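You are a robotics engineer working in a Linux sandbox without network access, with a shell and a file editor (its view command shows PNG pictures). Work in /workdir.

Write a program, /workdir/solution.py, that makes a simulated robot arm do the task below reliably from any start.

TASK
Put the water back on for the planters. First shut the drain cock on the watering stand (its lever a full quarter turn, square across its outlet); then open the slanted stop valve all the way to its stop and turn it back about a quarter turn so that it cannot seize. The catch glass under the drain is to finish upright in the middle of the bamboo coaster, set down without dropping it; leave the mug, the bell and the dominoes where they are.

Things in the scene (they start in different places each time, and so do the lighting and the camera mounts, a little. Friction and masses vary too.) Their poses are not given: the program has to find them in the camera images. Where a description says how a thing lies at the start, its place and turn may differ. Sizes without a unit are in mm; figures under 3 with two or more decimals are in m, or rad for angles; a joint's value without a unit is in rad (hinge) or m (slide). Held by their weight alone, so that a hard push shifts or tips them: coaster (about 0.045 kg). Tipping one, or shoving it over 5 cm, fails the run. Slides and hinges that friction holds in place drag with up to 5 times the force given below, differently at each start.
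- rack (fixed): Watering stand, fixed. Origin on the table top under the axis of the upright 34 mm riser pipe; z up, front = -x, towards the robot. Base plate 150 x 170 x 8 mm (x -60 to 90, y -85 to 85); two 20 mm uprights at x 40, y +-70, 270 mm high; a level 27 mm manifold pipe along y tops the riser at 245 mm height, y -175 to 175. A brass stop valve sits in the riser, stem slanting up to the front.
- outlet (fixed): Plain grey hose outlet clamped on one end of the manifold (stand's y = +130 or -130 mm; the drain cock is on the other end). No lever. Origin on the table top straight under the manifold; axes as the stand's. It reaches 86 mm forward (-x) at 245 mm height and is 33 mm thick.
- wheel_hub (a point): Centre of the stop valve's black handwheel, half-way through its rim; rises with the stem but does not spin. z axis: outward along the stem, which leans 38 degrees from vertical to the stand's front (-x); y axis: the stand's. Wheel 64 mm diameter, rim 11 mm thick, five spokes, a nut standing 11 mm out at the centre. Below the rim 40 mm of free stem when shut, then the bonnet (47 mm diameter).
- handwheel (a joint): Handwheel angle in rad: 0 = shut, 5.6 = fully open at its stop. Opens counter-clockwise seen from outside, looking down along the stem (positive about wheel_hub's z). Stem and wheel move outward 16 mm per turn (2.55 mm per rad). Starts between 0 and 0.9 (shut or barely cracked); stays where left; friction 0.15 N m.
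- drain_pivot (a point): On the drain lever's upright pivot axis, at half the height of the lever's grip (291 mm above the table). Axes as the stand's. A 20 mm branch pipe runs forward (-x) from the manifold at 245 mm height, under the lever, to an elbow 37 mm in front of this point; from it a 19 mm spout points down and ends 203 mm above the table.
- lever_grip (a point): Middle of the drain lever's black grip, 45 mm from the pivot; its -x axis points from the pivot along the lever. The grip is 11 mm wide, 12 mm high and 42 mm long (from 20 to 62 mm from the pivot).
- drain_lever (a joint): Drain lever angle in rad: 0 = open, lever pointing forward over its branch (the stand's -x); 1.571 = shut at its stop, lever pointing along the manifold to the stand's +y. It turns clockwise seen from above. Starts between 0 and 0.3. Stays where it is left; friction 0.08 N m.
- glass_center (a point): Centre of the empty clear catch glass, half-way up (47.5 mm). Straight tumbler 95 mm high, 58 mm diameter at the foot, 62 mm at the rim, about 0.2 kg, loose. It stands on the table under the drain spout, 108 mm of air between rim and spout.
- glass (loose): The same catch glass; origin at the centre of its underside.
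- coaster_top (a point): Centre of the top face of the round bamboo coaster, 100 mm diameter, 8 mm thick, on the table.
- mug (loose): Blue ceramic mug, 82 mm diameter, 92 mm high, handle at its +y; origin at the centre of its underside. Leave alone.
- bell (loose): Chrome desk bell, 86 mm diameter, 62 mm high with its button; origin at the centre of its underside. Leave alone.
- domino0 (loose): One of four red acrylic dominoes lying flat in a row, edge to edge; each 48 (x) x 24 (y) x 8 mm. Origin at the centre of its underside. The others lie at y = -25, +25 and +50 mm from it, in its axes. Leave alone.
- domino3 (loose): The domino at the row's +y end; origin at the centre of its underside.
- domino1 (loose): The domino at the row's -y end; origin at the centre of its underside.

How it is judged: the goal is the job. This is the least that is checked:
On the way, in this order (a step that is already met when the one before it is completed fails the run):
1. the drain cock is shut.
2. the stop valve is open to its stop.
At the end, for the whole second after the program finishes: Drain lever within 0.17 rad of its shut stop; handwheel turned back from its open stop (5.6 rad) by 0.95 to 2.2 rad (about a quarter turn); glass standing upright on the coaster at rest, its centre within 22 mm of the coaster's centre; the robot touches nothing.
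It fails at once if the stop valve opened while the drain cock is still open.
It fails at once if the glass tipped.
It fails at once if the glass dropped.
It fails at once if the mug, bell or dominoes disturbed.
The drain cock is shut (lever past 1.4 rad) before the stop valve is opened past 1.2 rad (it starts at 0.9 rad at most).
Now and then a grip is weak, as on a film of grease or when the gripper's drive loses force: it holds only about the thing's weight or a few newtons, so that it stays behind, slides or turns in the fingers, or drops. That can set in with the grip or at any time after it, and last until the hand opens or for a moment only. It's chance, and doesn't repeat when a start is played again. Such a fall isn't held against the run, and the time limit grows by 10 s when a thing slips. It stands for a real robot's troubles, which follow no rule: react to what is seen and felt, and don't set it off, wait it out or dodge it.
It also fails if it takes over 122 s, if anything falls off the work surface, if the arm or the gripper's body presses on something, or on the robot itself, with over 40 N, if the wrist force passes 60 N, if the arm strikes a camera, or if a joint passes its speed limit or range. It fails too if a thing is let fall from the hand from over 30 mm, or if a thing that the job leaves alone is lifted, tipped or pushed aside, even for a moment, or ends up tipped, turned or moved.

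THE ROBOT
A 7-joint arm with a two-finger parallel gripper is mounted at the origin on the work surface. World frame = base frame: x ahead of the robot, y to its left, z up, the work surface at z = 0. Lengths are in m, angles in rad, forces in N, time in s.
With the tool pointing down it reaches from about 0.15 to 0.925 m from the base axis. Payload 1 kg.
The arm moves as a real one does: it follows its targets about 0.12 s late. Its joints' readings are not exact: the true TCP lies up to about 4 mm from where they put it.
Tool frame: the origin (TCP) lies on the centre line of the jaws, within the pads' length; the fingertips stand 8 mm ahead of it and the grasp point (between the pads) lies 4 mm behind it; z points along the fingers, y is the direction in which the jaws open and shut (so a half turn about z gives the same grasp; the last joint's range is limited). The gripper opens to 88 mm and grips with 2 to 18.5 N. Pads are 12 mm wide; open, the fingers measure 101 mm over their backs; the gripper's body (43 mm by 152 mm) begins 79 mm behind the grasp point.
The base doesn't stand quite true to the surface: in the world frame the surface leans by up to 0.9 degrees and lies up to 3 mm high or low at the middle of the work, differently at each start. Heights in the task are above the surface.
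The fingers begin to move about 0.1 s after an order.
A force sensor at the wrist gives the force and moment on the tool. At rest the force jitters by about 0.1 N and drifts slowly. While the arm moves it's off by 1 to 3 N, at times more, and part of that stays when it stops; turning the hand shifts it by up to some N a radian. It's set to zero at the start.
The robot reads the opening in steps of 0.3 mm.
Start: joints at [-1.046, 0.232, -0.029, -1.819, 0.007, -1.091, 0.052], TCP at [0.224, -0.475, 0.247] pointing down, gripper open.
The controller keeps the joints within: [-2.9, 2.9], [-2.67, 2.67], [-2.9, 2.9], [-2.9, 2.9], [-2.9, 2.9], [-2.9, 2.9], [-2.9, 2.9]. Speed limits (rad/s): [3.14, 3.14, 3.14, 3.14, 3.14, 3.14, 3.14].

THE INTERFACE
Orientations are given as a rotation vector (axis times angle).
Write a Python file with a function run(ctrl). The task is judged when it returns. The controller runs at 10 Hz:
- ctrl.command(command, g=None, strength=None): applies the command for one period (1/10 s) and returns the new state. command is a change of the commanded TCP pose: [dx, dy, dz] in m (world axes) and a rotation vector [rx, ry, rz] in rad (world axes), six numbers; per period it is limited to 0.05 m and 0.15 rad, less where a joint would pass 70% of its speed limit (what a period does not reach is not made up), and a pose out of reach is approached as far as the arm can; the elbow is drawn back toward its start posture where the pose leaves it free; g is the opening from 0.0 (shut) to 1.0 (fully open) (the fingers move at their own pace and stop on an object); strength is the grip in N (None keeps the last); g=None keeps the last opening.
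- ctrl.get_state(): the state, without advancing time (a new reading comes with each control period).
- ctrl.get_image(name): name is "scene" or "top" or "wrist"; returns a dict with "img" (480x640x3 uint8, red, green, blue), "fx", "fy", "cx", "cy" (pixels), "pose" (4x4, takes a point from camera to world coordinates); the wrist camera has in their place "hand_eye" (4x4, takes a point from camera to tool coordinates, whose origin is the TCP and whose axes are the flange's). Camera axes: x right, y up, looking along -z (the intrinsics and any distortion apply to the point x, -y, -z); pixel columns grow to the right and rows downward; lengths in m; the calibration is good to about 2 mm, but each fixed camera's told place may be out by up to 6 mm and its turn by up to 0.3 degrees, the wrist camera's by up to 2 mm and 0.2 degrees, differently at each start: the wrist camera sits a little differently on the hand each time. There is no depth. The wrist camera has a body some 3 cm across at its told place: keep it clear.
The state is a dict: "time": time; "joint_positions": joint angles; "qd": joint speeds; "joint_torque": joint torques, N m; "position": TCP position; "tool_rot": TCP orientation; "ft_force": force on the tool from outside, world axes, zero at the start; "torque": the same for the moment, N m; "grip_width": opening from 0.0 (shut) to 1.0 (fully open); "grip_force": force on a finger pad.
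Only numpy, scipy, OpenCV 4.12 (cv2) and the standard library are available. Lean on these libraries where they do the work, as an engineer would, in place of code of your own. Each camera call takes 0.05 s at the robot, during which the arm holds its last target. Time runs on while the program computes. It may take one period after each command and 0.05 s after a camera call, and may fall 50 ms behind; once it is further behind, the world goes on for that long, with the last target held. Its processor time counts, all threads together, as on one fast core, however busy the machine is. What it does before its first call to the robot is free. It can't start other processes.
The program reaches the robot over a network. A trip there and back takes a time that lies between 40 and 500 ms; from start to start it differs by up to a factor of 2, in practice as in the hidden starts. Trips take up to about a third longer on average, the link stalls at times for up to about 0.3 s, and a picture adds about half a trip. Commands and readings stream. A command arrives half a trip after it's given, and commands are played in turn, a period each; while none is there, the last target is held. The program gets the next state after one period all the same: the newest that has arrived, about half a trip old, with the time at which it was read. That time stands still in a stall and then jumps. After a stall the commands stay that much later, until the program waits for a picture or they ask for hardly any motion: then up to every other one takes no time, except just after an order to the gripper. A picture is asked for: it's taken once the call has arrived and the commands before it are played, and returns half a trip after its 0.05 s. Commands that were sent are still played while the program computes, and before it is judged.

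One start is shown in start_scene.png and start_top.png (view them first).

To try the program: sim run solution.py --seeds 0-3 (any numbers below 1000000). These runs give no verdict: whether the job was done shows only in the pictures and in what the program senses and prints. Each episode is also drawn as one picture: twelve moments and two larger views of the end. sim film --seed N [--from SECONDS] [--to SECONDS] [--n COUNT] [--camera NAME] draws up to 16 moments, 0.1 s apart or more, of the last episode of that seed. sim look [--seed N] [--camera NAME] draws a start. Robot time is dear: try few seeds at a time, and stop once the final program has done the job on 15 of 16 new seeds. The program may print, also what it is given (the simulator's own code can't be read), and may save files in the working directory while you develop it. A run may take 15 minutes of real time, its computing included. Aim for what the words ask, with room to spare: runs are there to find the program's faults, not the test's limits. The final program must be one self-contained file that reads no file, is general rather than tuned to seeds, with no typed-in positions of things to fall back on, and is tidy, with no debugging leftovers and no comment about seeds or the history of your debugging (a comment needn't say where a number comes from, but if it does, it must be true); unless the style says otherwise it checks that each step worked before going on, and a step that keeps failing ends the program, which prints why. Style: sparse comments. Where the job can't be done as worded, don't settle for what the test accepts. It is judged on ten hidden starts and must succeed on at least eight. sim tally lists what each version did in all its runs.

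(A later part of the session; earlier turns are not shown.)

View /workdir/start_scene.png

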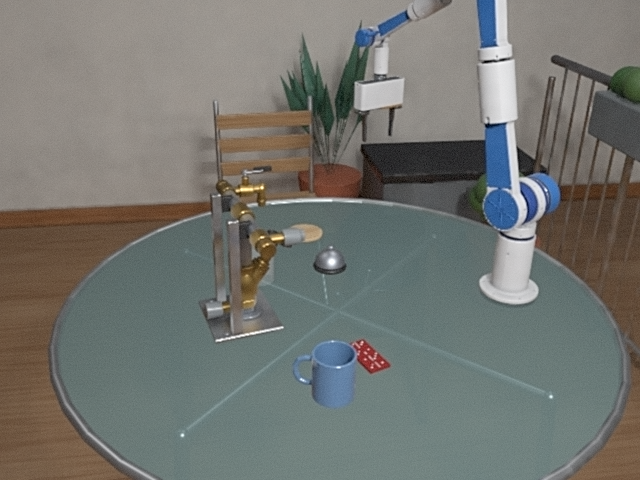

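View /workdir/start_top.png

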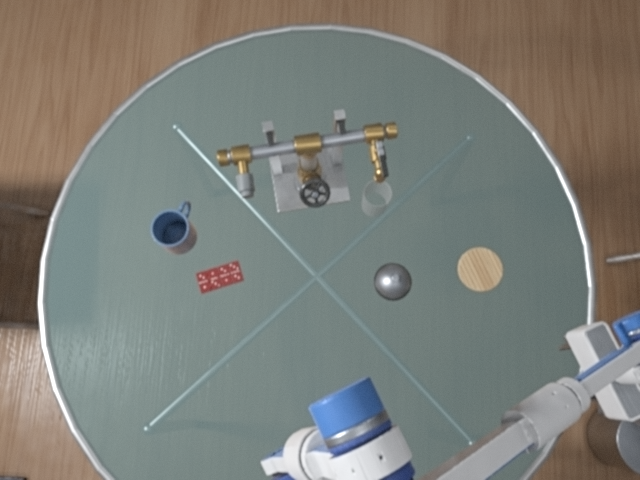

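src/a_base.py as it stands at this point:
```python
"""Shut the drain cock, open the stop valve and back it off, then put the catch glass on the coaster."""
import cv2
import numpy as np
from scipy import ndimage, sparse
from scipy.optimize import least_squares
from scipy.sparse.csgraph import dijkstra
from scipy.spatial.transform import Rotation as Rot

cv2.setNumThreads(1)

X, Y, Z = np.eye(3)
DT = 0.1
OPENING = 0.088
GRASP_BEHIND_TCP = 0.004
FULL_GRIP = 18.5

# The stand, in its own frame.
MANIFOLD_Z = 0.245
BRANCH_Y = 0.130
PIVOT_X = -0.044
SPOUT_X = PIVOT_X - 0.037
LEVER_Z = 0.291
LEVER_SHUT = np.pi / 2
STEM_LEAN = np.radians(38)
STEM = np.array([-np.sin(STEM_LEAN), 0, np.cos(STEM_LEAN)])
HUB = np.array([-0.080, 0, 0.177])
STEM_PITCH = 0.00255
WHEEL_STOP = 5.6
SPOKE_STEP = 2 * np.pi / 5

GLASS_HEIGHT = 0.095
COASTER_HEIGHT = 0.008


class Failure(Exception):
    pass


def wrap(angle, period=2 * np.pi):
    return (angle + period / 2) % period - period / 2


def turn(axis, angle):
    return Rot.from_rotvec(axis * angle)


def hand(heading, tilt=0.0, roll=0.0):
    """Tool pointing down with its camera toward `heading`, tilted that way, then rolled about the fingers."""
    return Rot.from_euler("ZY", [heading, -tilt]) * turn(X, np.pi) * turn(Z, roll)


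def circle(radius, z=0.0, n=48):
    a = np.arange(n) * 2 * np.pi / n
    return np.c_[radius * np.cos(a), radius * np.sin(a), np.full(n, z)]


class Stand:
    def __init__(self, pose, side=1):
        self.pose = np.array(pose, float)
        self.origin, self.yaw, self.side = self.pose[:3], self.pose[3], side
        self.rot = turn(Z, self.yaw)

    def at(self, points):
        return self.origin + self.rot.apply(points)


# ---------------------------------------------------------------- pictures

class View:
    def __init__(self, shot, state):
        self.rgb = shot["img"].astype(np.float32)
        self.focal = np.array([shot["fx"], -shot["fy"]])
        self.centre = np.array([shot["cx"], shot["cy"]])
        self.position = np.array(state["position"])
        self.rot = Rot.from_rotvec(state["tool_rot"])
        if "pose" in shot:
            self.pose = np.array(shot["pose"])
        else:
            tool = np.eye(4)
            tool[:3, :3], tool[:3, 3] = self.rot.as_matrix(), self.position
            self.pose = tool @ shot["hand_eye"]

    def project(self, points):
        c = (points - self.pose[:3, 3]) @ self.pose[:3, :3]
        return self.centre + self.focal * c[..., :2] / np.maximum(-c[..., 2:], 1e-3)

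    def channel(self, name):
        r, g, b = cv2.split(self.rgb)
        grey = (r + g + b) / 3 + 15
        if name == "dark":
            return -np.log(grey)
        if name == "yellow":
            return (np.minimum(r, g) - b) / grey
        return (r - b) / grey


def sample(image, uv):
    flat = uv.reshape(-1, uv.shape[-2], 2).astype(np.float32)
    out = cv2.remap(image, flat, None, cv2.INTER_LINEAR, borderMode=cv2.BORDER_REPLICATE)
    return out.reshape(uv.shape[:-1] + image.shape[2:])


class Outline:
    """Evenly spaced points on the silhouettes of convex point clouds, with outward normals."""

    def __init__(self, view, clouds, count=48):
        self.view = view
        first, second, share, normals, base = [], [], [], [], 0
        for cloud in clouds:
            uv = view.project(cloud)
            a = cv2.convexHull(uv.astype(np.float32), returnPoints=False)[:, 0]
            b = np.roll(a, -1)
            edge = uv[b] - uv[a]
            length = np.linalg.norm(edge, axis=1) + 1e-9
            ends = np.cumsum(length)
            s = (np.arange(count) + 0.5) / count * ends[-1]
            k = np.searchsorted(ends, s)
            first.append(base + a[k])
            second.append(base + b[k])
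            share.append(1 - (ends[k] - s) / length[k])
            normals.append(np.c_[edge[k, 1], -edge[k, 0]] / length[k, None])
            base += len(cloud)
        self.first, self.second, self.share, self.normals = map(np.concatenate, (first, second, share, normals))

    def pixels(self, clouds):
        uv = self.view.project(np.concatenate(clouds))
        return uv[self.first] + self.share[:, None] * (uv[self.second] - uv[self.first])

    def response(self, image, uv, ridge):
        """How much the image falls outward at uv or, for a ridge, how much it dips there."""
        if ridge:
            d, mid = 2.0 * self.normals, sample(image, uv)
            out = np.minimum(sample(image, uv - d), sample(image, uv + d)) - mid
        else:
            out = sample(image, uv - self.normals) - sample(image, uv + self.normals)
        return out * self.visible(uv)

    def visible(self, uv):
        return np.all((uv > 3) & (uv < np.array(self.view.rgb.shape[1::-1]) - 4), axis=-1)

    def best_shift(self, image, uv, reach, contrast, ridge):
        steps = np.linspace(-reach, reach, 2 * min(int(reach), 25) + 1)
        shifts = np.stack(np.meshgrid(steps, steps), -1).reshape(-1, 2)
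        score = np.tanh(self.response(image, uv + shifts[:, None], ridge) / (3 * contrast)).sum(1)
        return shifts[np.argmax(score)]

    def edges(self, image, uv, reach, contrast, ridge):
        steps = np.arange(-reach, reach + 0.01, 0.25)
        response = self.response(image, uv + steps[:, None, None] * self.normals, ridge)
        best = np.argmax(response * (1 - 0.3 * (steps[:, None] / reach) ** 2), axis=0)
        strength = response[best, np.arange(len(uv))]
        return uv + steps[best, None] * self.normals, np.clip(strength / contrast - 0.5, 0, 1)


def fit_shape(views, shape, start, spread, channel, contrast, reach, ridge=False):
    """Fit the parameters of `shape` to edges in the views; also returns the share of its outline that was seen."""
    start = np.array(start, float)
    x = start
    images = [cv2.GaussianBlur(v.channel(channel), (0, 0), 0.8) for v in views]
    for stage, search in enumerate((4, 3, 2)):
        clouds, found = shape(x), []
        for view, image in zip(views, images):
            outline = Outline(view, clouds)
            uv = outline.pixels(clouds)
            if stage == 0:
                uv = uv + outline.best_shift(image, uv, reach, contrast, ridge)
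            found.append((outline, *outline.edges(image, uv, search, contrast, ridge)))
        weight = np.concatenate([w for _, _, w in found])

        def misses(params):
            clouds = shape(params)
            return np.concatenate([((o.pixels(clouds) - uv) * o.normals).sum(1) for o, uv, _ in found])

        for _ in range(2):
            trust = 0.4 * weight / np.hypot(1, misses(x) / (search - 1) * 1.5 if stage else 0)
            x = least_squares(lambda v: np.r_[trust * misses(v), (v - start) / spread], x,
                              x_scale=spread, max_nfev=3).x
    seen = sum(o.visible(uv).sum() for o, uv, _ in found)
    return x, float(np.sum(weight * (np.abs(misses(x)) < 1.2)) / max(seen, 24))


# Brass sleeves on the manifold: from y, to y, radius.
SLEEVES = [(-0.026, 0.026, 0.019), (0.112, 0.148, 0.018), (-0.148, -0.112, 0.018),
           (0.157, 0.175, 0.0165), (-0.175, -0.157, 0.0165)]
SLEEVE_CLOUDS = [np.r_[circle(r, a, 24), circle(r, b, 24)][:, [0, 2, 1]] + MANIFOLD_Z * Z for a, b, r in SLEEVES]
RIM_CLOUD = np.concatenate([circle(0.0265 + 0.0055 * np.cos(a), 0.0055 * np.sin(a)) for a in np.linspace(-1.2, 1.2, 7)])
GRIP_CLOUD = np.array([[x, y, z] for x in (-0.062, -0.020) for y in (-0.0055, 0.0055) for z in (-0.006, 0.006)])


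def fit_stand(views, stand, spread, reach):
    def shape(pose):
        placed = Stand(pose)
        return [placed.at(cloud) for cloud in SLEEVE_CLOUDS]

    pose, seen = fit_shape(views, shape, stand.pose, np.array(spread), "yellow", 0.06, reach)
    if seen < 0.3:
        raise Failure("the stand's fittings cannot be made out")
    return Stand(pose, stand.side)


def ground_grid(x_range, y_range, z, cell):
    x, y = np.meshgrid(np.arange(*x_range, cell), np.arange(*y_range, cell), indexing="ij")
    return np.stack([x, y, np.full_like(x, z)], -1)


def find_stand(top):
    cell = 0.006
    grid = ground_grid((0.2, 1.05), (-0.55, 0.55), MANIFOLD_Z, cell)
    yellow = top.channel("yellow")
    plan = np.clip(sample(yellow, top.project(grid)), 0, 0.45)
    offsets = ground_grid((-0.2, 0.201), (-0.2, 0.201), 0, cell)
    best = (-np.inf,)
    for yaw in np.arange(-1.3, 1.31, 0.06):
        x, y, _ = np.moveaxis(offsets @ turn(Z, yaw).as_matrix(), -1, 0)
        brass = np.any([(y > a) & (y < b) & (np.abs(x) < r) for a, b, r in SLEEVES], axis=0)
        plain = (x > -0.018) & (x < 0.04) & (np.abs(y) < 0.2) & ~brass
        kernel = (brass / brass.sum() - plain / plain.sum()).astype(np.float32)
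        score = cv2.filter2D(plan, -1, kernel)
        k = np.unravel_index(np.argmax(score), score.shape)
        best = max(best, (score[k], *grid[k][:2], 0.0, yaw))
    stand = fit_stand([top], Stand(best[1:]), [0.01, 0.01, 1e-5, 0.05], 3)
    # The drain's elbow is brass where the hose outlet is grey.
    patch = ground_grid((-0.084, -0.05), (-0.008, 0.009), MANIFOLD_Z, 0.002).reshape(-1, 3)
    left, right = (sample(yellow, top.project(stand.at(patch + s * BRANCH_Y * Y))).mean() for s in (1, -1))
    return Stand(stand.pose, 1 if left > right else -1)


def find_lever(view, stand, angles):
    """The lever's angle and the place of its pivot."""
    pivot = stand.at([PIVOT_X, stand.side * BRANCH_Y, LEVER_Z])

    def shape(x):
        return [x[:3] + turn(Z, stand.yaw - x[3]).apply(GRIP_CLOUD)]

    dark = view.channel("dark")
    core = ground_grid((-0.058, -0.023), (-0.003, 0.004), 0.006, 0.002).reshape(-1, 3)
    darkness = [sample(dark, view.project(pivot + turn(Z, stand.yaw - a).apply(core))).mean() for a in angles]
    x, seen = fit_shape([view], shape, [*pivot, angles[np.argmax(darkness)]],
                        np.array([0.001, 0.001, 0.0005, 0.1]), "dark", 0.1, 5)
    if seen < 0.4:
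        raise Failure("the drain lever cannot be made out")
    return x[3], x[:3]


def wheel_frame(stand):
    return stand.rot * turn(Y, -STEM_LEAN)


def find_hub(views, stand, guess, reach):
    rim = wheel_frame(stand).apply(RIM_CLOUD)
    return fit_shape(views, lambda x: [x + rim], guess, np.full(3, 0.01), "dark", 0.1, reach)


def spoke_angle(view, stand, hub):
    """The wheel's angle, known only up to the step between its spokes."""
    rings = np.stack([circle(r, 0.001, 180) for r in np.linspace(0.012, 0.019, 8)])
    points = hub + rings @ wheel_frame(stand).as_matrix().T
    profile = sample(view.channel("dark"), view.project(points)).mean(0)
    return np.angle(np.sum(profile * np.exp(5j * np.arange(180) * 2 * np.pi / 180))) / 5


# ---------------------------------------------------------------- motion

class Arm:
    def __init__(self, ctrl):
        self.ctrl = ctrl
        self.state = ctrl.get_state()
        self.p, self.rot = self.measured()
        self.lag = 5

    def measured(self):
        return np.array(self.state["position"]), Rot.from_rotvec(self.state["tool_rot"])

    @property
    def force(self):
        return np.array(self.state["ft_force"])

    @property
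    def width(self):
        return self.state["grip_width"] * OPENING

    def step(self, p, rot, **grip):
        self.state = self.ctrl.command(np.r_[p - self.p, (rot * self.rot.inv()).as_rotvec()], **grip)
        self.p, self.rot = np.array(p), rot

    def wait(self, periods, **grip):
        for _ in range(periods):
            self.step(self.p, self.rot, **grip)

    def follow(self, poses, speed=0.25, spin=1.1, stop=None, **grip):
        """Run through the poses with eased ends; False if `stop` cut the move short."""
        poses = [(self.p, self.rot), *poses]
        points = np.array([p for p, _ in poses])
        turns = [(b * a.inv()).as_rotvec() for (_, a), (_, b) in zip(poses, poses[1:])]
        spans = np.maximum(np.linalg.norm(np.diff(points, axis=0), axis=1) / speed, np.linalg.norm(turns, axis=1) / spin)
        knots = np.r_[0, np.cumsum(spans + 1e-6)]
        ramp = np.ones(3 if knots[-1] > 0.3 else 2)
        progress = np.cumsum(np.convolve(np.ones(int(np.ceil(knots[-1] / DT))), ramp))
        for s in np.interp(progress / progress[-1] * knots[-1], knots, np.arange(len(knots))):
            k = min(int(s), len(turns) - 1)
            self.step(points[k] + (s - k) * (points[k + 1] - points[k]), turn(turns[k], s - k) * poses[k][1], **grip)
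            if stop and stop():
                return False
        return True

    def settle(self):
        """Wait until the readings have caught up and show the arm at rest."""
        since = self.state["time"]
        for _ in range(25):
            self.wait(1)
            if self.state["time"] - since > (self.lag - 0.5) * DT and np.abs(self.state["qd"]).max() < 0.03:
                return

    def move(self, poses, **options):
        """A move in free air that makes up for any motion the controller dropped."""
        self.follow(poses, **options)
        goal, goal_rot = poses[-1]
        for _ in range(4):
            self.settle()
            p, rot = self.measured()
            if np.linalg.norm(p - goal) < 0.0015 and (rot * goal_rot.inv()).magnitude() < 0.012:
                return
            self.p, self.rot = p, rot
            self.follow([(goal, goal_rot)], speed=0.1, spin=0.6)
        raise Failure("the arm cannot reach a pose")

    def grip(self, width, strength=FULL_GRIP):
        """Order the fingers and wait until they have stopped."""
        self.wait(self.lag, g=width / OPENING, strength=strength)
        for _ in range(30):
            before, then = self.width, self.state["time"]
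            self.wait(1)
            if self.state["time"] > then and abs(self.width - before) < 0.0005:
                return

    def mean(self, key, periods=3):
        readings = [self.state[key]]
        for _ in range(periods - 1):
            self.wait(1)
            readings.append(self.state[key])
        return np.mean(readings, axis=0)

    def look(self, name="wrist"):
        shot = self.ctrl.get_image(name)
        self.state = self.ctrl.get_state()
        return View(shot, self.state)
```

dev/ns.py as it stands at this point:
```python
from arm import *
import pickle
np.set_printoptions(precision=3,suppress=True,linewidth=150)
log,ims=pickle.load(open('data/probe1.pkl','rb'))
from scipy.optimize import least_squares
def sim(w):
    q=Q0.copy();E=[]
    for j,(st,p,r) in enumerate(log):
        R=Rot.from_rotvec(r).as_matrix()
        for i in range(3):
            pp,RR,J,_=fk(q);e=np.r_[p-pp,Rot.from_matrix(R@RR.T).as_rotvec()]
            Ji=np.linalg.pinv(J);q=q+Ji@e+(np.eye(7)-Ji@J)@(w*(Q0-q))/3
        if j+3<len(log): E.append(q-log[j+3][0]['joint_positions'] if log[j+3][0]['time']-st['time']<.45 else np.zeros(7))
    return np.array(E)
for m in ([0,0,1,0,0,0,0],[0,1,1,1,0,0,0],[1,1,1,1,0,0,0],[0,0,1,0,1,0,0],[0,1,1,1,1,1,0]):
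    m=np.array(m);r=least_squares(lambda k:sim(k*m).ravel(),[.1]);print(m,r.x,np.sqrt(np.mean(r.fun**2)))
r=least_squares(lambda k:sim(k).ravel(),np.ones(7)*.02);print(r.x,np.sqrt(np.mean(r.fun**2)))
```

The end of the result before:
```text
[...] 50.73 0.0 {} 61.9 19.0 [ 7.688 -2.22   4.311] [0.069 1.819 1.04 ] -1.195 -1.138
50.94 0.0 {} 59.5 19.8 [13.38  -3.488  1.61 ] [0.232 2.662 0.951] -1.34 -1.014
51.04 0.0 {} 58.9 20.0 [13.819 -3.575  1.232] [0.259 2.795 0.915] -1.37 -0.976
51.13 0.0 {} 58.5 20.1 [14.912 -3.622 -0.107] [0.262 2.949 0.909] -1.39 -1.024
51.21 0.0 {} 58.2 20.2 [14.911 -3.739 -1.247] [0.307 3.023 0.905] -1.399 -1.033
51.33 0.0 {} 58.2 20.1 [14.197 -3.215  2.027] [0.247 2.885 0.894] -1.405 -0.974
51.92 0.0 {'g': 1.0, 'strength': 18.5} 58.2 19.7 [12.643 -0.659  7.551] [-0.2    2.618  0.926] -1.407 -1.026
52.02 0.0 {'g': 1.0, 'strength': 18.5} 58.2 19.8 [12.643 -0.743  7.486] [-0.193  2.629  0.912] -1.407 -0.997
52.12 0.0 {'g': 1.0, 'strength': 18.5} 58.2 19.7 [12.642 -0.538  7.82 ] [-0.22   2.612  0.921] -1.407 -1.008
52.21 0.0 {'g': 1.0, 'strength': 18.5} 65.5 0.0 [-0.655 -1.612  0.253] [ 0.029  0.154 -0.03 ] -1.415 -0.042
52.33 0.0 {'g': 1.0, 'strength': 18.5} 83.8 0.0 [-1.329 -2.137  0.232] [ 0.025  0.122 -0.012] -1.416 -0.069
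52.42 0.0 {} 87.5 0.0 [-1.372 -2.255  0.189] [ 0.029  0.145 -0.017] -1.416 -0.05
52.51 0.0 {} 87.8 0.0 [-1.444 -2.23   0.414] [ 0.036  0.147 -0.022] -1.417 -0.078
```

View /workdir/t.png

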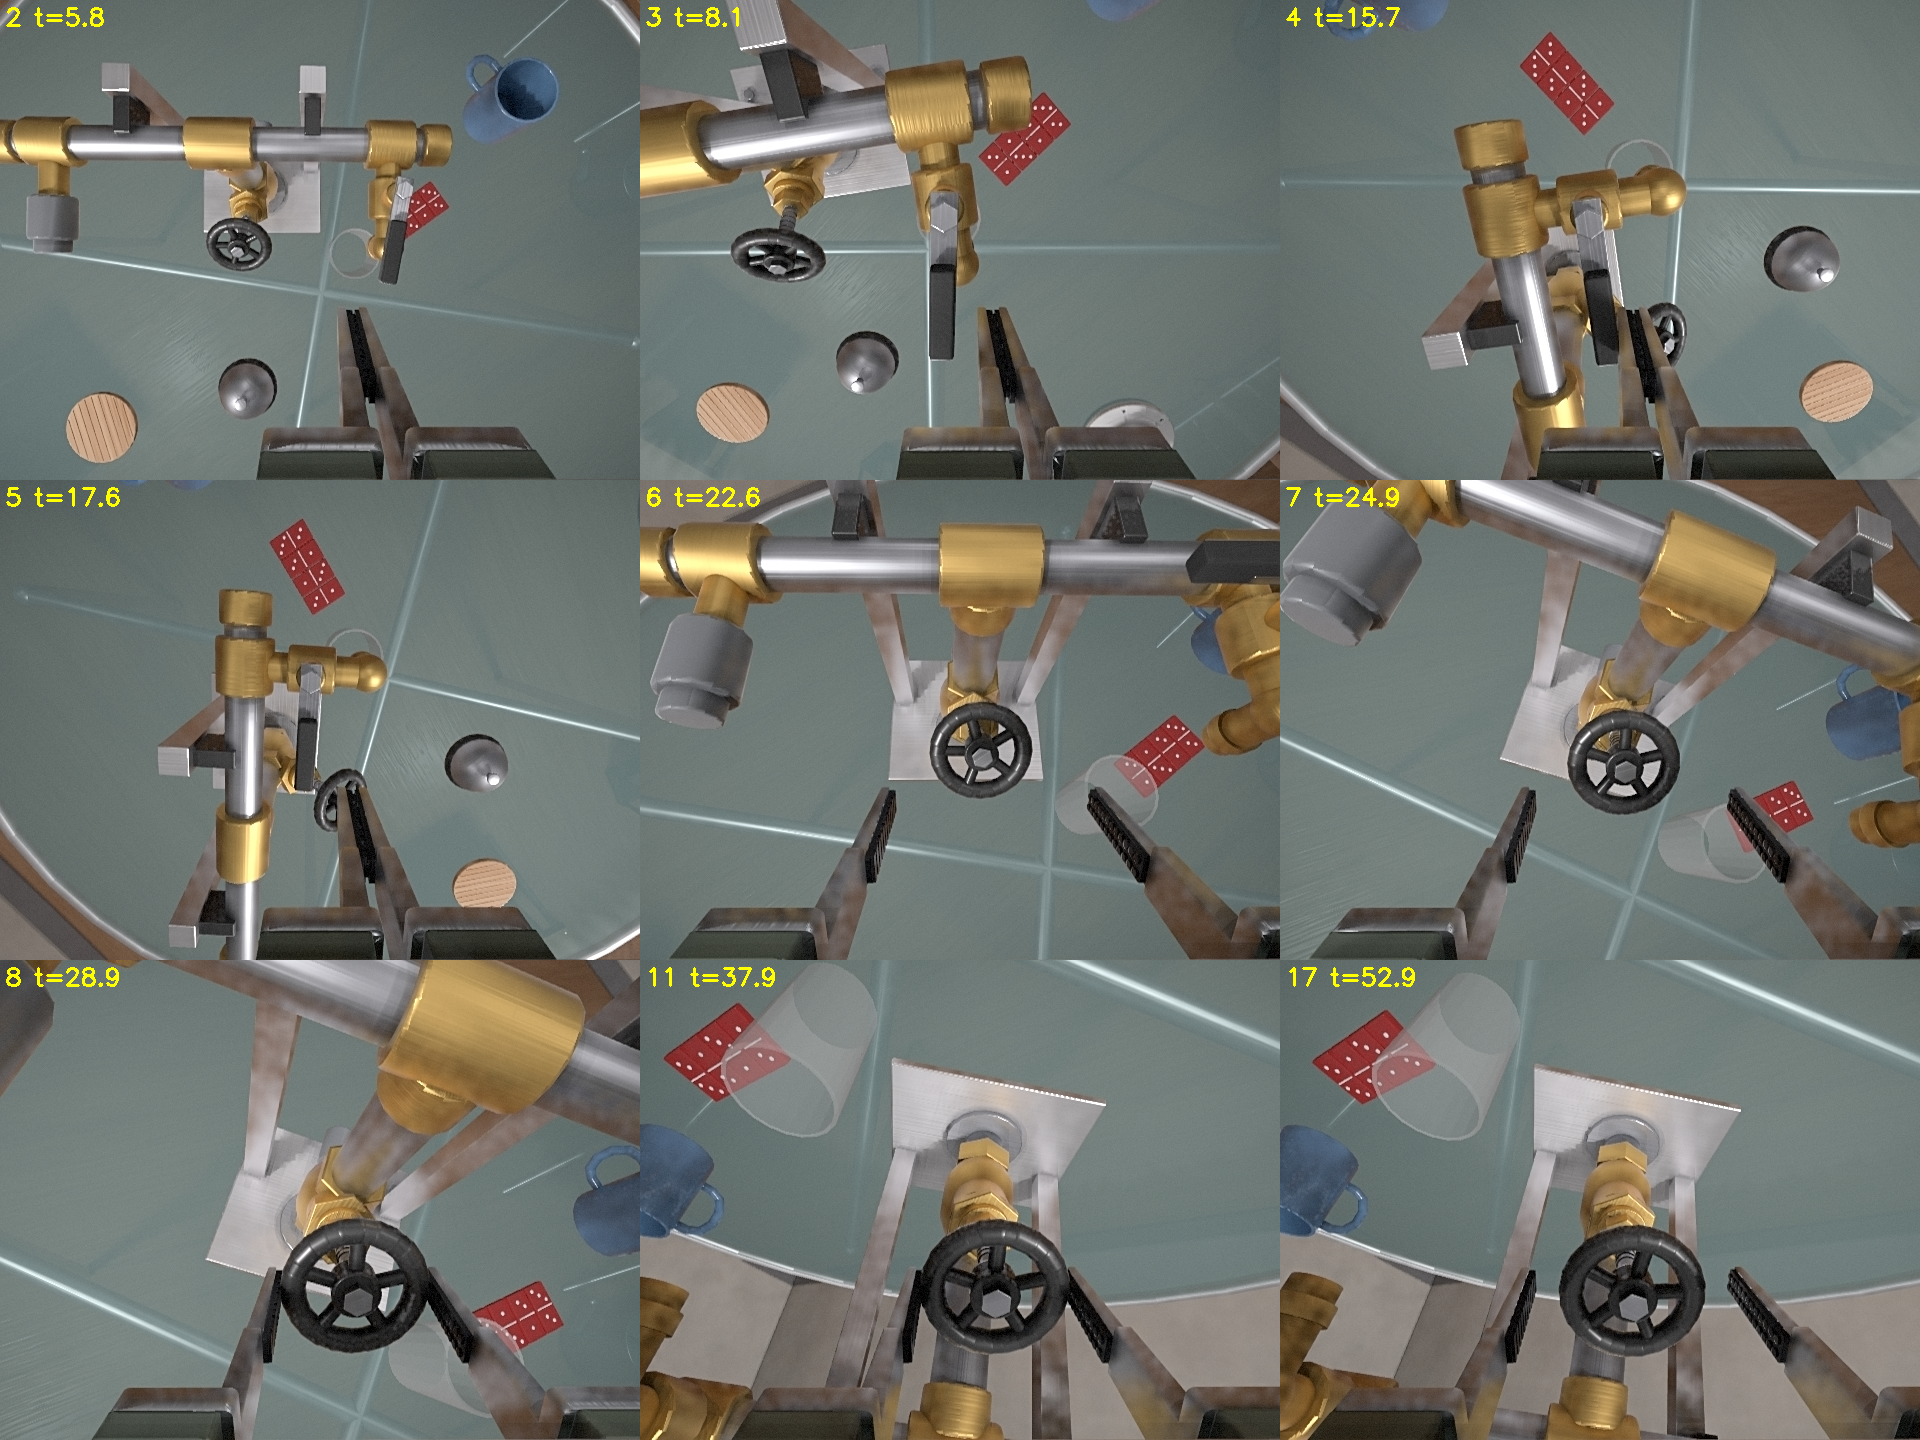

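```bash
cd /workdir; cat > src/b_plan.py <<'E'
# ---------------------------------------------------------------- things on the table

COASTER_CLOUD = np.r_[circle(0.05), circle(0.05, -COASTER_HEIGHT)]
MUG_CLOUD = np.r_[circle(0.041), circle(0.041, 0.092)]
BELL_CLOUD = np.r_[circle(0.043), circle(0.043, 0.008), circle(0.03, 0.035)]
GLASS_RIM = circle(0.0302, GLASS_HEIGHT)
GLASS_CLOUD = np.r_[circle(0.029), circle(0.031, GLASS_HEIGHT)]


def stand_capsules(stand):
    drain, hose, top = stand.side * BRANCH_Y, -stand.side * BRANCH_Y, MANIFOLD_Z
    parts = [([0, 0, 0], [0, 0, top], 0.028), ([0.03, 0, 0.03], [0.06, 0, 0.03], 0.022),
             (HUB - 0.11 * STEM, HUB - 0.05 * STEM, 0.026), (HUB, HUB + 0.012 * STEM, 0.033),
             ([0.04, 0.07, 0], [0.04, 0.07, 0.265], 0.015), ([0.04, -0.07, 0], [0.04, -0.07, 0.265], 0.015),
             ([0, -0.168, top], [0, 0.168, top], 0.02), ([0, hose, top], [-0.076, hose, top], 0.018),
             ([0, drain, top], [SPOUT_X, drain, top], 0.014), ([SPOUT_X, drain, top], [SPOUT_X, drain, 0.21], 0.012),
             ([PIVOT_X, drain, top], [PIVOT_X, drain, LEVER_Z], 0.014),
             ([PIVOT_X, drain, LEVER_Z], [PIVOT_X, drain + 0.06, LEVER_Z], 0.009)]
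    return [(stand.at(a), stand.at(b), r) for a, b, r in parts]


def plate_cloud(stand):
    return stand.at([[x, y, 0.008] for x in (-0.06, 0.09) for y in (-0.085, 0.085)])


def cover(view, clouds):
    """1 where the convex clouds are in the picture, 0 elsewhere."""
    mask = np.zeros(view.rgb.shape[:2], np.float32)
    for cloud in clouds:
        cv2.fillConvexPoly(mask, cv2.convexHull(np.round(view.project(cloud)).astype(np.int32)), 1.0)
    return mask


def find_disc(view, evidence, unhidden, z, radius):
    """The level disc with the most evidence inside it and the least around it."""
    cell = 0.004
    grid = ground_grid((0.2, 0.8), (-0.52, 0.52), z, cell)
    uv = view.project(grid)
    weight = sample(unhidden, uv)
    value = sample(evidence.astype(np.float32), uv) * weight
    r = np.linalg.norm(ground_grid((-0.08, 0.081), (-0.08, 0.081), 0, cell), axis=-1)
    means = []
    for zone in (r < radius - 0.003, (r > radius + 0.006) & (r < radius + 0.025)):
        kernel = (zone / zone.sum()).astype(np.float32)
        means.append(cv2.filter2D(value, -1, kernel) / np.maximum(cv2.filter2D(weight, -1, kernel), 0.6))
    score = (means[0] - means[1])[10:-10, 10:-10]
    k = np.unravel_index(np.argmax(score), score.shape)
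    return grid[10:-10, 10:-10][k], score[k]


class Table:
    """Coaster, mug, bell and dominoes, as seen from above."""

    def __init__(self, top, other_views, stand):
        level = stand.origin[2]
        ball = np.r_[circle(1, n=12), circle(1, n=12)[:, [0, 2, 1]], circle(1, n=12)[:, [2, 0, 1]]]
        hidden = [np.r_[a + ball * (r + 0.004), b + ball * (r + 0.004)] for a, b, r in stand_capsules(stand)]
        unhidden = 1 - cover(top, hidden + [plate_cloud(stand)])
        red, yellow, warm, dark = (top.channel(name) for name in ("red", "yellow", "warm", "dark"))
        grid = ground_grid((0.26, 0.72), (-0.42, 0.42), level + 0.008, 0.004)
        uv = top.project(grid)
        plain_red, plain_warm = (np.median(sample(image, uv)) for image in (red, warm))

        def disc(name, evidence, z, radius):
            centre, score = find_disc(top, evidence, unhidden, level + z, radius)
            if score < 0.25:
                raise Failure(f"the {name} cannot be found")
            return centre

        def refine(cloud, start, channel):
            return fit_shape([top], lambda x: [x + cloud], start, np.array([0.005, 0.005, 1e-4]), channel, 0.06, 3)[0]

        coaster = disc("coaster", (yellow > 0.06) & (warm > plain_warm + 0.2), COASTER_HEIGHT, 0.05)
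        self.coaster = refine(COASTER_CLOUD, coaster, "warm")
        self.mug = refine(MUG_CLOUD, disc("mug", warm < plain_warm - 0.14, 0.055, 0.046) - 0.055 * Z, "blue")
        self.handle = self.find_handle([top, *other_views])

        pips = sample(((red > 0.2) & (red > 2 * yellow + 0.15)) * unhidden, uv) > 0.5
        labels, count = ndimage.label(ndimage.binary_closing(pips, iterations=2))
        if not count:
            raise Failure("the dominoes cannot be found")
        self.dominoes = grid[labels == 1 + np.argmax(np.bincount(labels.ravel())[1:])]

        spout = stand.at([SPOUT_X, stand.side * BRANCH_Y, 0])
        unhidden *= 1 - cover(top, [self.coaster + 1.1 * COASTER_CLOUD, self.mug + 1.1 * MUG_CLOUD,
                                    self.dominoes, spout + GLASS_CLOUD])
        shade = dark - cv2.blur(dark, (81, 81))
        chrome = 0.5 * np.clip((red - plain_red) / 0.07, 0, 1) + 0.5 * np.clip(shade / 0.2, 0, 1)
        self.bell = refine(BELL_CLOUD, disc("bell", chrome, 0.012, 0.043) - 0.012 * Z, "dark")

    def find_handle(self, views):
        """The direction of the mug's handle."""
        ways = circle(1)
        arc = [(0.052, 0.074), (0.064, 0.066), (0.068, 0.048), (0.064, 0.03), (0.052, 0.022)]
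        points = np.stack([self.mug + r * ways + z * Z for r, z in arc])
        votes = 0
        for view in views:
            blue = cv2.dilate(view.channel("blue"), np.ones((3, 3)))
            beside = 1 - 0.6 * cover(view, [self.mug + 1.08 * MUG_CLOUD])
            votes = votes + sample(np.clip(blue / 0.2 - 0.8, 0, 1) * beside, view.project(points)).sum(0)
        return ways[np.argmax(ndimage.gaussian_filter1d(votes, 1, mode="wrap"))]


# ---------------------------------------------------------------- planning the carry

GLASS_TILT = np.radians(32)
GLASS_GRASP_Z = 0.060
GLASS_DEPTH = 0.008
CARRY_HEIGHT = 0.020
APPROACH = 0.33


def glass_hand(foot, lean, back=0.0):
    """The hand leans toward `lean` with its camera underneath, so that both clear the spout."""
    rot = hand(lean, -GLASS_TILT)
    return foot + GLASS_GRASP_Z * Z + rot.apply(Z) * (GLASS_DEPTH - back), rot


def hand_spheres(width):
    """Fingers, body, camera and wrist in the tool frame: x, y, z, radius."""
    finger = [(0.003, 0.002, 0.007), (0.003, -0.012, 0.007), (0.004, -0.026, 0.008), (0.007, -0.042, 0.01),
              (0.008, -0.058, 0.011), (0.008, -0.078, 0.014), (0.022, -0.078, 0.014)]
    spheres = [(0, s * (width / 2 + y), z, r) for s in (-1, 1) for y, z, r in finger]
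    spheres += [(x, y, z, 0.008) for x in (-0.015, 0.015) for y in np.linspace(-0.07, 0.07, 9)
                for z in np.linspace(-0.089, -0.155, 5)]
    spheres += [(0, 0, z, 0.035) for z in (-0.18, -0.205, -0.23)] + [(0, 0, -0.279, 0.06)]
    return np.array(spheres + [(0.080, -0.017, -0.140, 0.02)])


class Planner:
    """Finds the hand's lean and a low way for the glass around everything on the table."""
    CELL, FAR, MARGIN = 0.005, 0.04, 0.005
    CORNER = np.array([-0.1, -0.8, -0.01])
    LEANS = np.arange(-2.8, 2.81, 0.2)

    def __init__(self, stand, table):
        self.field = np.full((220, 320, 84), self.FAR, np.float32)
        for a, b, r in stand_capsules(stand):
            self.add_capsule(a, b, r)
        self.add_capsule(table.bell, table.bell + 0.019 * Z, 0.044)
        self.add_capsule(table.mug + 0.054 * table.handle + 0.03 * Z, table.mug + 0.054 * table.handle + 0.066 * Z, 0.021)
        box, p = self.region(table.mug, table.mug + 0.092 * Z, 0.041)
        out = np.stack([np.linalg.norm((p - table.mug)[..., :2], axis=-1) - 0.041, p[..., 2] - table.mug[2] - 0.092])
        self.field[box] = np.minimum(self.field[box], np.linalg.norm(np.maximum(out, 0), axis=0))

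        self.grid = ground_grid((0.15, 0.76), (-0.5, 0.505), 0, 2 * self.CELL)
        flat = np.zeros(self.grid.shape[:2], np.uint8)
        for cloud in (table.dominoes, plate_cloud(stand)):
            cells = np.round((cloud - self.grid[0, 0])[:, 1::-1] / (2 * self.CELL)).astype(np.int32)
            cv2.fillConvexPoly(flat, cv2.convexHull(cells), 1)
        self.over_flat = np.clip((0.055 - ndimage.distance_transform_edt(1 - flat) * 2 * self.CELL) / 0.02, 0, 1)

    def region(self, a, b, radius):
        low = np.maximum((np.minimum(a, b) - radius - self.FAR - self.CORNER) / self.CELL, 0).astype(int)
        high = np.minimum((np.maximum(a, b) + radius + self.FAR - self.CORNER) / self.CELL + 2, self.field.shape).astype(int)
        box = tuple(slice(*ends) for ends in zip(low, high))
        return box, self.CORNER + np.moveaxis(np.mgrid[box], 0, -1) * self.CELL

    def add_capsule(self, a, b, radius):
        box, p = self.region(a - 0.03, b + 0.03, radius) if False else self.region(a, b, radius)
        along = np.clip((p - a) @ (b - a) / np.sum((b - a) ** 2), 0, 1)
        self.field[box] = np.minimum(self.field[box], np.linalg.norm(p - a - along[..., None] * (b - a), axis=-1) - radius)

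    def clearance(self, spheres):
        cells = (spheres[..., :3] - self.CORNER) / self.CELL
        room = ndimage.map_coordinates(self.field, np.moveaxis(cells, -1, 0), order=1, cval=self.FAR)
        return np.min(np.where(room < self.FAR - 1e-4, room - spheres[..., 3], self.FAR))

    @staticmethod
    def placed(spheres, pose):
        return np.c_[pose[0] + pose[1].apply(spheres[:, :3]), spheres[:, 3]]

    def laden(self, foot, lean):
        glass = [np.c_[foot + circle(0.023, z, 10), np.full(10, 0.008)] for z in (0.006, 0.03, 0.06, 0.088)]
        return np.concatenate([self.placed(hand_spheres(0.061), glass_hand(foot, lean)), *glass])

    def corridor(self, foot, lean):
        spheres = self.placed(hand_spheres(OPENING), glass_hand(foot, lean))
        back = -np.r_[hand(lean, -GLASS_TILT).apply(Z), 0]
        return self.clearance(spheres + np.arange(0, APPROACH, 0.015)[:, None, None] * back)

    def price(self, room):
        return np.where(room > self.MARGIN, (0.025 / np.maximum(room, 1e-3)) ** 3, 1e4)

    def plan(self, start, goal):
        """Rows of x, y, z, lean for the glass's foot, from above `start` to above `goal`."""
        nx, ny, _ = self.grid.shape
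        height = (start[2] + goal[2] - COASTER_HEIGHT) / 2 + CARRY_HEIGHT
        cost = np.empty((len(self.LEANS), nx, ny))
        layers = np.ascontiguousarray(np.moveaxis(self.field, 2, 0))
        layers[layers > self.FAR - 1e-4] = 1.0
        for k, lean in enumerate(self.LEANS):
            spheres = self.laden(self.grid[0, 0] + height * Z, lean)
            room = np.full((nx, ny), self.FAR, np.float32)
            for (i, j, z), r in zip(np.round((spheres[:, :3] - self.CORNER) / self.CELL).astype(int), spheres[:, 3]):
                np.minimum(room, layers[z, i:i + 2 * nx:2, j:j + 2 * ny:2] - r, out=room)
            # Keep the wrist away from the base, from its singularity and from the last joint's limits.
            wrist = self.grid + spheres[np.argmax(spheres[:, 3]), :3] - self.grid[0, 0]
            twist = np.abs(lean - np.arctan2(wrist[..., 1], wrist[..., 0]))
            near = np.minimum(np.hypot(wrist[..., 0], wrist[..., 1]) - 0.03, np.hypot(self.grid[..., 0], self.grid[..., 1]))
            cost[k] = 1 + self.price(room) + 8 * self.over_flat + 1e4 * ((twist > 2.1) | (near < 0.21))

        index = np.arange(cost.size).reshape(cost.shape)
        tails, heads, weights = [], [], []
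        for step in ((1, 0, 0), (0, 1, 0), (0, 0, 1), (0, 1, 1), (0, 1, -1)):
            a = tuple(slice(max(-s, 0), n - max(s, 0)) for s, n in zip(step, cost.shape))
            b = tuple(slice(max(s, 0), n - max(-s, 0)) for s, n in zip(step, cost.shape))
            tails.append(index[a].ravel())
            heads.append(index[b].ravel())
            weights.append(((cost[a] + cost[b]) / 2 * np.linalg.norm(np.multiply(step, (2.5, 1, 1)))).ravel())

        def entry(foot):
            i, j = np.clip(np.round((foot - self.grid[0, 0])[:2] / (2 * self.CELL)).astype(int), 0, (nx - 1, ny - 1))
            room = np.array([self.corridor(foot, lean) for lean in self.LEANS])
            return index[:, i, j], 10 * self.price(room) + cost[:, i, j]

        source, sink = cost.size, cost.size + 1
        for node, foot in ((source, start), (sink, goal)):
            cells, price = entry(foot)
            tails.append(np.full(len(cells), node))
            heads.append(cells)
            weights.append(price)
        graph = sparse.csr_matrix((np.concatenate(weights), (np.concatenate(tails), np.concatenate(heads))),
                                  shape=(sink + 1, sink + 1))
        total, before = dijkstra(graph, directed=False, indices=sink, return_predecessors=True, limit=5e3)
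        if not np.isfinite(total[source]):
            raise Failure("there is no clear way for the glass")
        nodes = [before[source]]
        while before[nodes[-1]] != sink:
            nodes.append(before[nodes[-1]])
        k, i, j = np.unravel_index(nodes, cost.shape)
        path = np.c_[self.grid[i, j], self.LEANS[k]]
        path = np.r_[[[*start, path[0, 3]]], path[1:-1], [[*goal, path[-1, 3]]]]
        path[:, 2] = np.linspace(start[2], goal[2] - COASTER_HEIGHT, len(path)) + CARRY_HEIGHT
        return ndimage.gaussian_filter1d(np.pad(path, ((3, 3), (0, 0)), "edge"), 1.0, axis=0, mode="nearest", radius=3)


E
python3 - <<'E'
s=open('/workdir/src/b_plan.py').read()
s=s.replace("self.region(a - 0.03, b + 0.03, radius) if False else ","")
s=s.replace("CELL, FAR, MARGIN = 0.005, 0.04, 0.005","CELL, FAR, MARGIN = 0.005, 0.07, 0.005")
open('/workdir/src/b_plan.py','w').write(s)
s=open('/workdir/src/a_base.py').read()
s=s.replace('''        if name == "dark":
            return -np.log(grey)
        if name == "yellow":
            return (np.minimum(r, g) - b) / grey
        return (r - b) / grey
''','''        if name == "dark":
            return -np.log(grey)
        more, less = {"yellow": (np.minimum(r, g), b), "red": (r, g), "warm": (r, b), "blue": (b, r)}[name]
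        return (more - less) / grey
''').replace("HUB = np.array([-0.080, 0, 0.177])","HUB = np.array([-0.079, 0, 0.175])")
open('/workdir/src/a_base.py','w').write(s)
E
cat > dev/t2.py <<'E'
import sys,pickle,time
exec(open('src/a_base.py').read()+open('src/b_plan.py').read())
np.set_printoptions(precision=3,suppress=True,linewidth=150)
log,ims=pickle.load(open('data/probe1.pkl','rb'))
out=[];plans=[]
for n in list(range(1,12,2))+list(range(14,38)):
    sh=dict(ims[0][1]);sh['img']=cv2.imread(f'pics/look_{n}.png')[...,::-1].copy();top=View(sh,ims[0][2]);im=sh['img'][...,::-1].copy()
    def dr(P,c):
        for u in top.project(np.atleast_2d(P)):cv2.circle(im,tuple(np.round(u).astype(int)),0,c,-1)
    try:
        s=find_stand(top);t=time.time();T=Table(top,[],s);t1=time.time()
        dr(T.coaster+COASTER_CLOUD,(255,0,0));dr(T.mug+MUG_CLOUD,(0,255,255));dr(T.bell+BELL_CLOUD,(0,0,255));dr(T.dominoes,(0,255,0));dr(T.mug+T.handle*.07+.05*Z+circle(.004),(0,0,255))
        P=Planner(s,T);t2=time.time();g=s.at([SPOUT_X,s.side*BRANCH_Y,0]);path=P.plan(g,T.coaster);t3=time.time()
        print(n,s.pose,s.side,'clear %.0f in %.0f out %.0f'%(1e3*min(P.clearance(P.laden(r[:3],r[3])) for r in path),1e3*P.corridor(g,path[0,3]),1e3*P.corridor(T.coaster,path[-1,3])),len(path),path[[0,-1],3],np.diff([t,t1,t2,t3]))
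        plans.append((s.pose,s.side,path))
        for r in path[::3]:
            a,b=top.project(np.array([r[:3],r[:3]+.05*np.array([np.cos(r[3]),np.sin(r[3]),0])])).astype(int);cv2.line(im,tuple(a),tuple(b),(255,255,255));cv2.circle(im,tuple(a),2,(255,0,255),-1)
    except Failure as e:print(n,e)
    cv2.putText(im,str(n),(110,100),0,.7,(0,0,0),2);out.append(im[70:380,100:540])
pickle.dump(plans,open('data/plans.pkl','wb'))
cv2.imwrite('t.png',np.vstack([np.hstack(out[i:i+5]) for i in range(0,30,5)]))
E
python3 dev/t2.py
```

View /workdir/t.png

```text
1 [ 0.691  0.131 -0.     0.169] 1 clear 24 in 22 out 70 61 [2.  1.8] [0.353 0.387 0.667]
3 [ 0.645 -0.093 -0.    -0.649] 1 clear 34 in 45 out 70 38 [1.6 1.6] [0.314 0.149 0.365]
5 [ 0.552  0.002 -0.     0.009] 1 clear 34 in 45 out 70 22 [2. 2.] [0.327 0.133 0.463]
7 [ 0.613  0.085 -0.     0.089] -1 clear 34 in 45 out 44 73 [-1.8  0.4] [0.311 0.125 0.506]
9 [ 0.617 -0.062 -0.     0.074] 1 clear 34 in 45 out 70 33 [2. 2.] [0.326 0.13  0.48 ]
11 [ 0.586  0.035  0.    -0.078] 1 clear 34 in 45 out 70 20 [2. 2.] [0.305 0.133 0.363]
14 [ 0.676  0.019  0.    -0.019] -1 clear 34 in 45 out 70 32 [-2.2 -2.2] [0.318 0.134 0.467]
15 [0.628 0.033 0.    0.138] -1 clear 34 in 43 out 38 72 [-2.  -1.6] [0.307 0.148 0.332]
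16 [ 0.595 -0.017 -0.     0.317] -1 clear 34 in 45 out 70 19 [-1.6 -1.6] [0.316 0.147 0.496]
17 [ 0.665 -0.028  0.    -0.57 ] -1 clear 34 in 44 out 45 59 [-2.4 -1.6] [0.314 0.177 0.526]
18 [ 0.504 -0.102 -0.    -0.172] -1 clear 34 in 45 out 70 20 [-2.2 -2.2] [0.316 0.144 0.456]
19 [0.532 0.17  0.    0.01 ] -1 clear 18 in 24 out 70 40 [-1.6 -1.6] [0.33  0.182 0.43 ]
20 [ 0.627  0.048 -0.    -0.048] 1 clear 34 in 35 out 70 28 [2.6 2.6] [0.306 0.146 0.446]
21 [ 0.619 -0.132 -0.     0.256] 1 clear 34 in 45 out 49 85 [ 2.2 -1.4] [0.314 0.138 0.371]
22 [ 0.645  0.101 -0.    -0.312] -1 clear 34 in 45 out 70 35 [-2.2 -2.2] [0.401 0.161 0.336]
23 [ 0.602 -0.147 -0.     0.005] -1 clear 18 in 22 out 70 98 [-2.  -0.8] [0.318 0.14  0.362]
24 [ 0.595 -0.124  0.    -0.117] -1 clear 34 in 45 out 70 22 [-2.6 -2.6] [0.435 0.189 0.665]
25 [ 0.541 -0.112 -0.    -0.933] 1 clear 27 in 36 out 70 57 [0.8 0.4] [0.341 0.148 0.536]
26 [ 0.623  0.071 -0.    -0.297] -1 clear 34 in 45 out 70 41 [-2.2 -2.2] [0.411 0.223 0.777]
27 [0.536 0.12  0.    0.184] 1 clear 33 in 27 out 70 71 [2.  1.8] [0.333 0.15  0.362]
28 [ 0.589  0.07   0.    -0.493] 1 clear 34 in 45 out 70 32 [2.2 2.2] [0.339 0.208 0.444]
29 [ 0.637 -0.151  0.     0.072] 1 clear 34 in 45 out 52 79 [ 2.  -1.4] [0.318 0.14  0.349]
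30 [ 0.669 -0.03  -0.    -0.425] 1 clear 34 in 45 out 38 68 [1.6 1.6] [0.301 0.158 0.332]
31 [ 0.591 -0.093  0.    -0.43 ] -1 clear 34 in 45 out 70 21 [-2.4 -2.4] [0.316 0.167 0.626]
32 [ 0.573 -0.079 -0.    -0.419] 1 clear 10 in 45 out 48 64 [ 1.6 -1.2] [0.323 0.192 0.652]
33 [ 0.696 -0.075 -0.     0.146] -1 clear 33 in 45 out 70 73 [-1.8 -1.6] [0.372 0.181 0.422]
34 [ 0.577 -0.017 -0.     0.243] -1 clear 34 in 45 out 70 28 [-2.2 -2.2] [0.351 0.162 0.775]
35 [ 0.593  0.035 -0.    -0.034] 1 clear 26 in 21 out 46 92 [1.8 1.6] [0.325 0.198 0.666]
36 [ 0.535 -0.147  0.    -0.479] -1 clear 22 in 23 out 70 95 [-2.8 -1.6] [0.419 0.201 0.618]
37 [0.573 0.091 0.    0.461] -1 clear 34 in 45 out 70 35 [-1.6 -1.6] [0.408 0.214 0.594]
```

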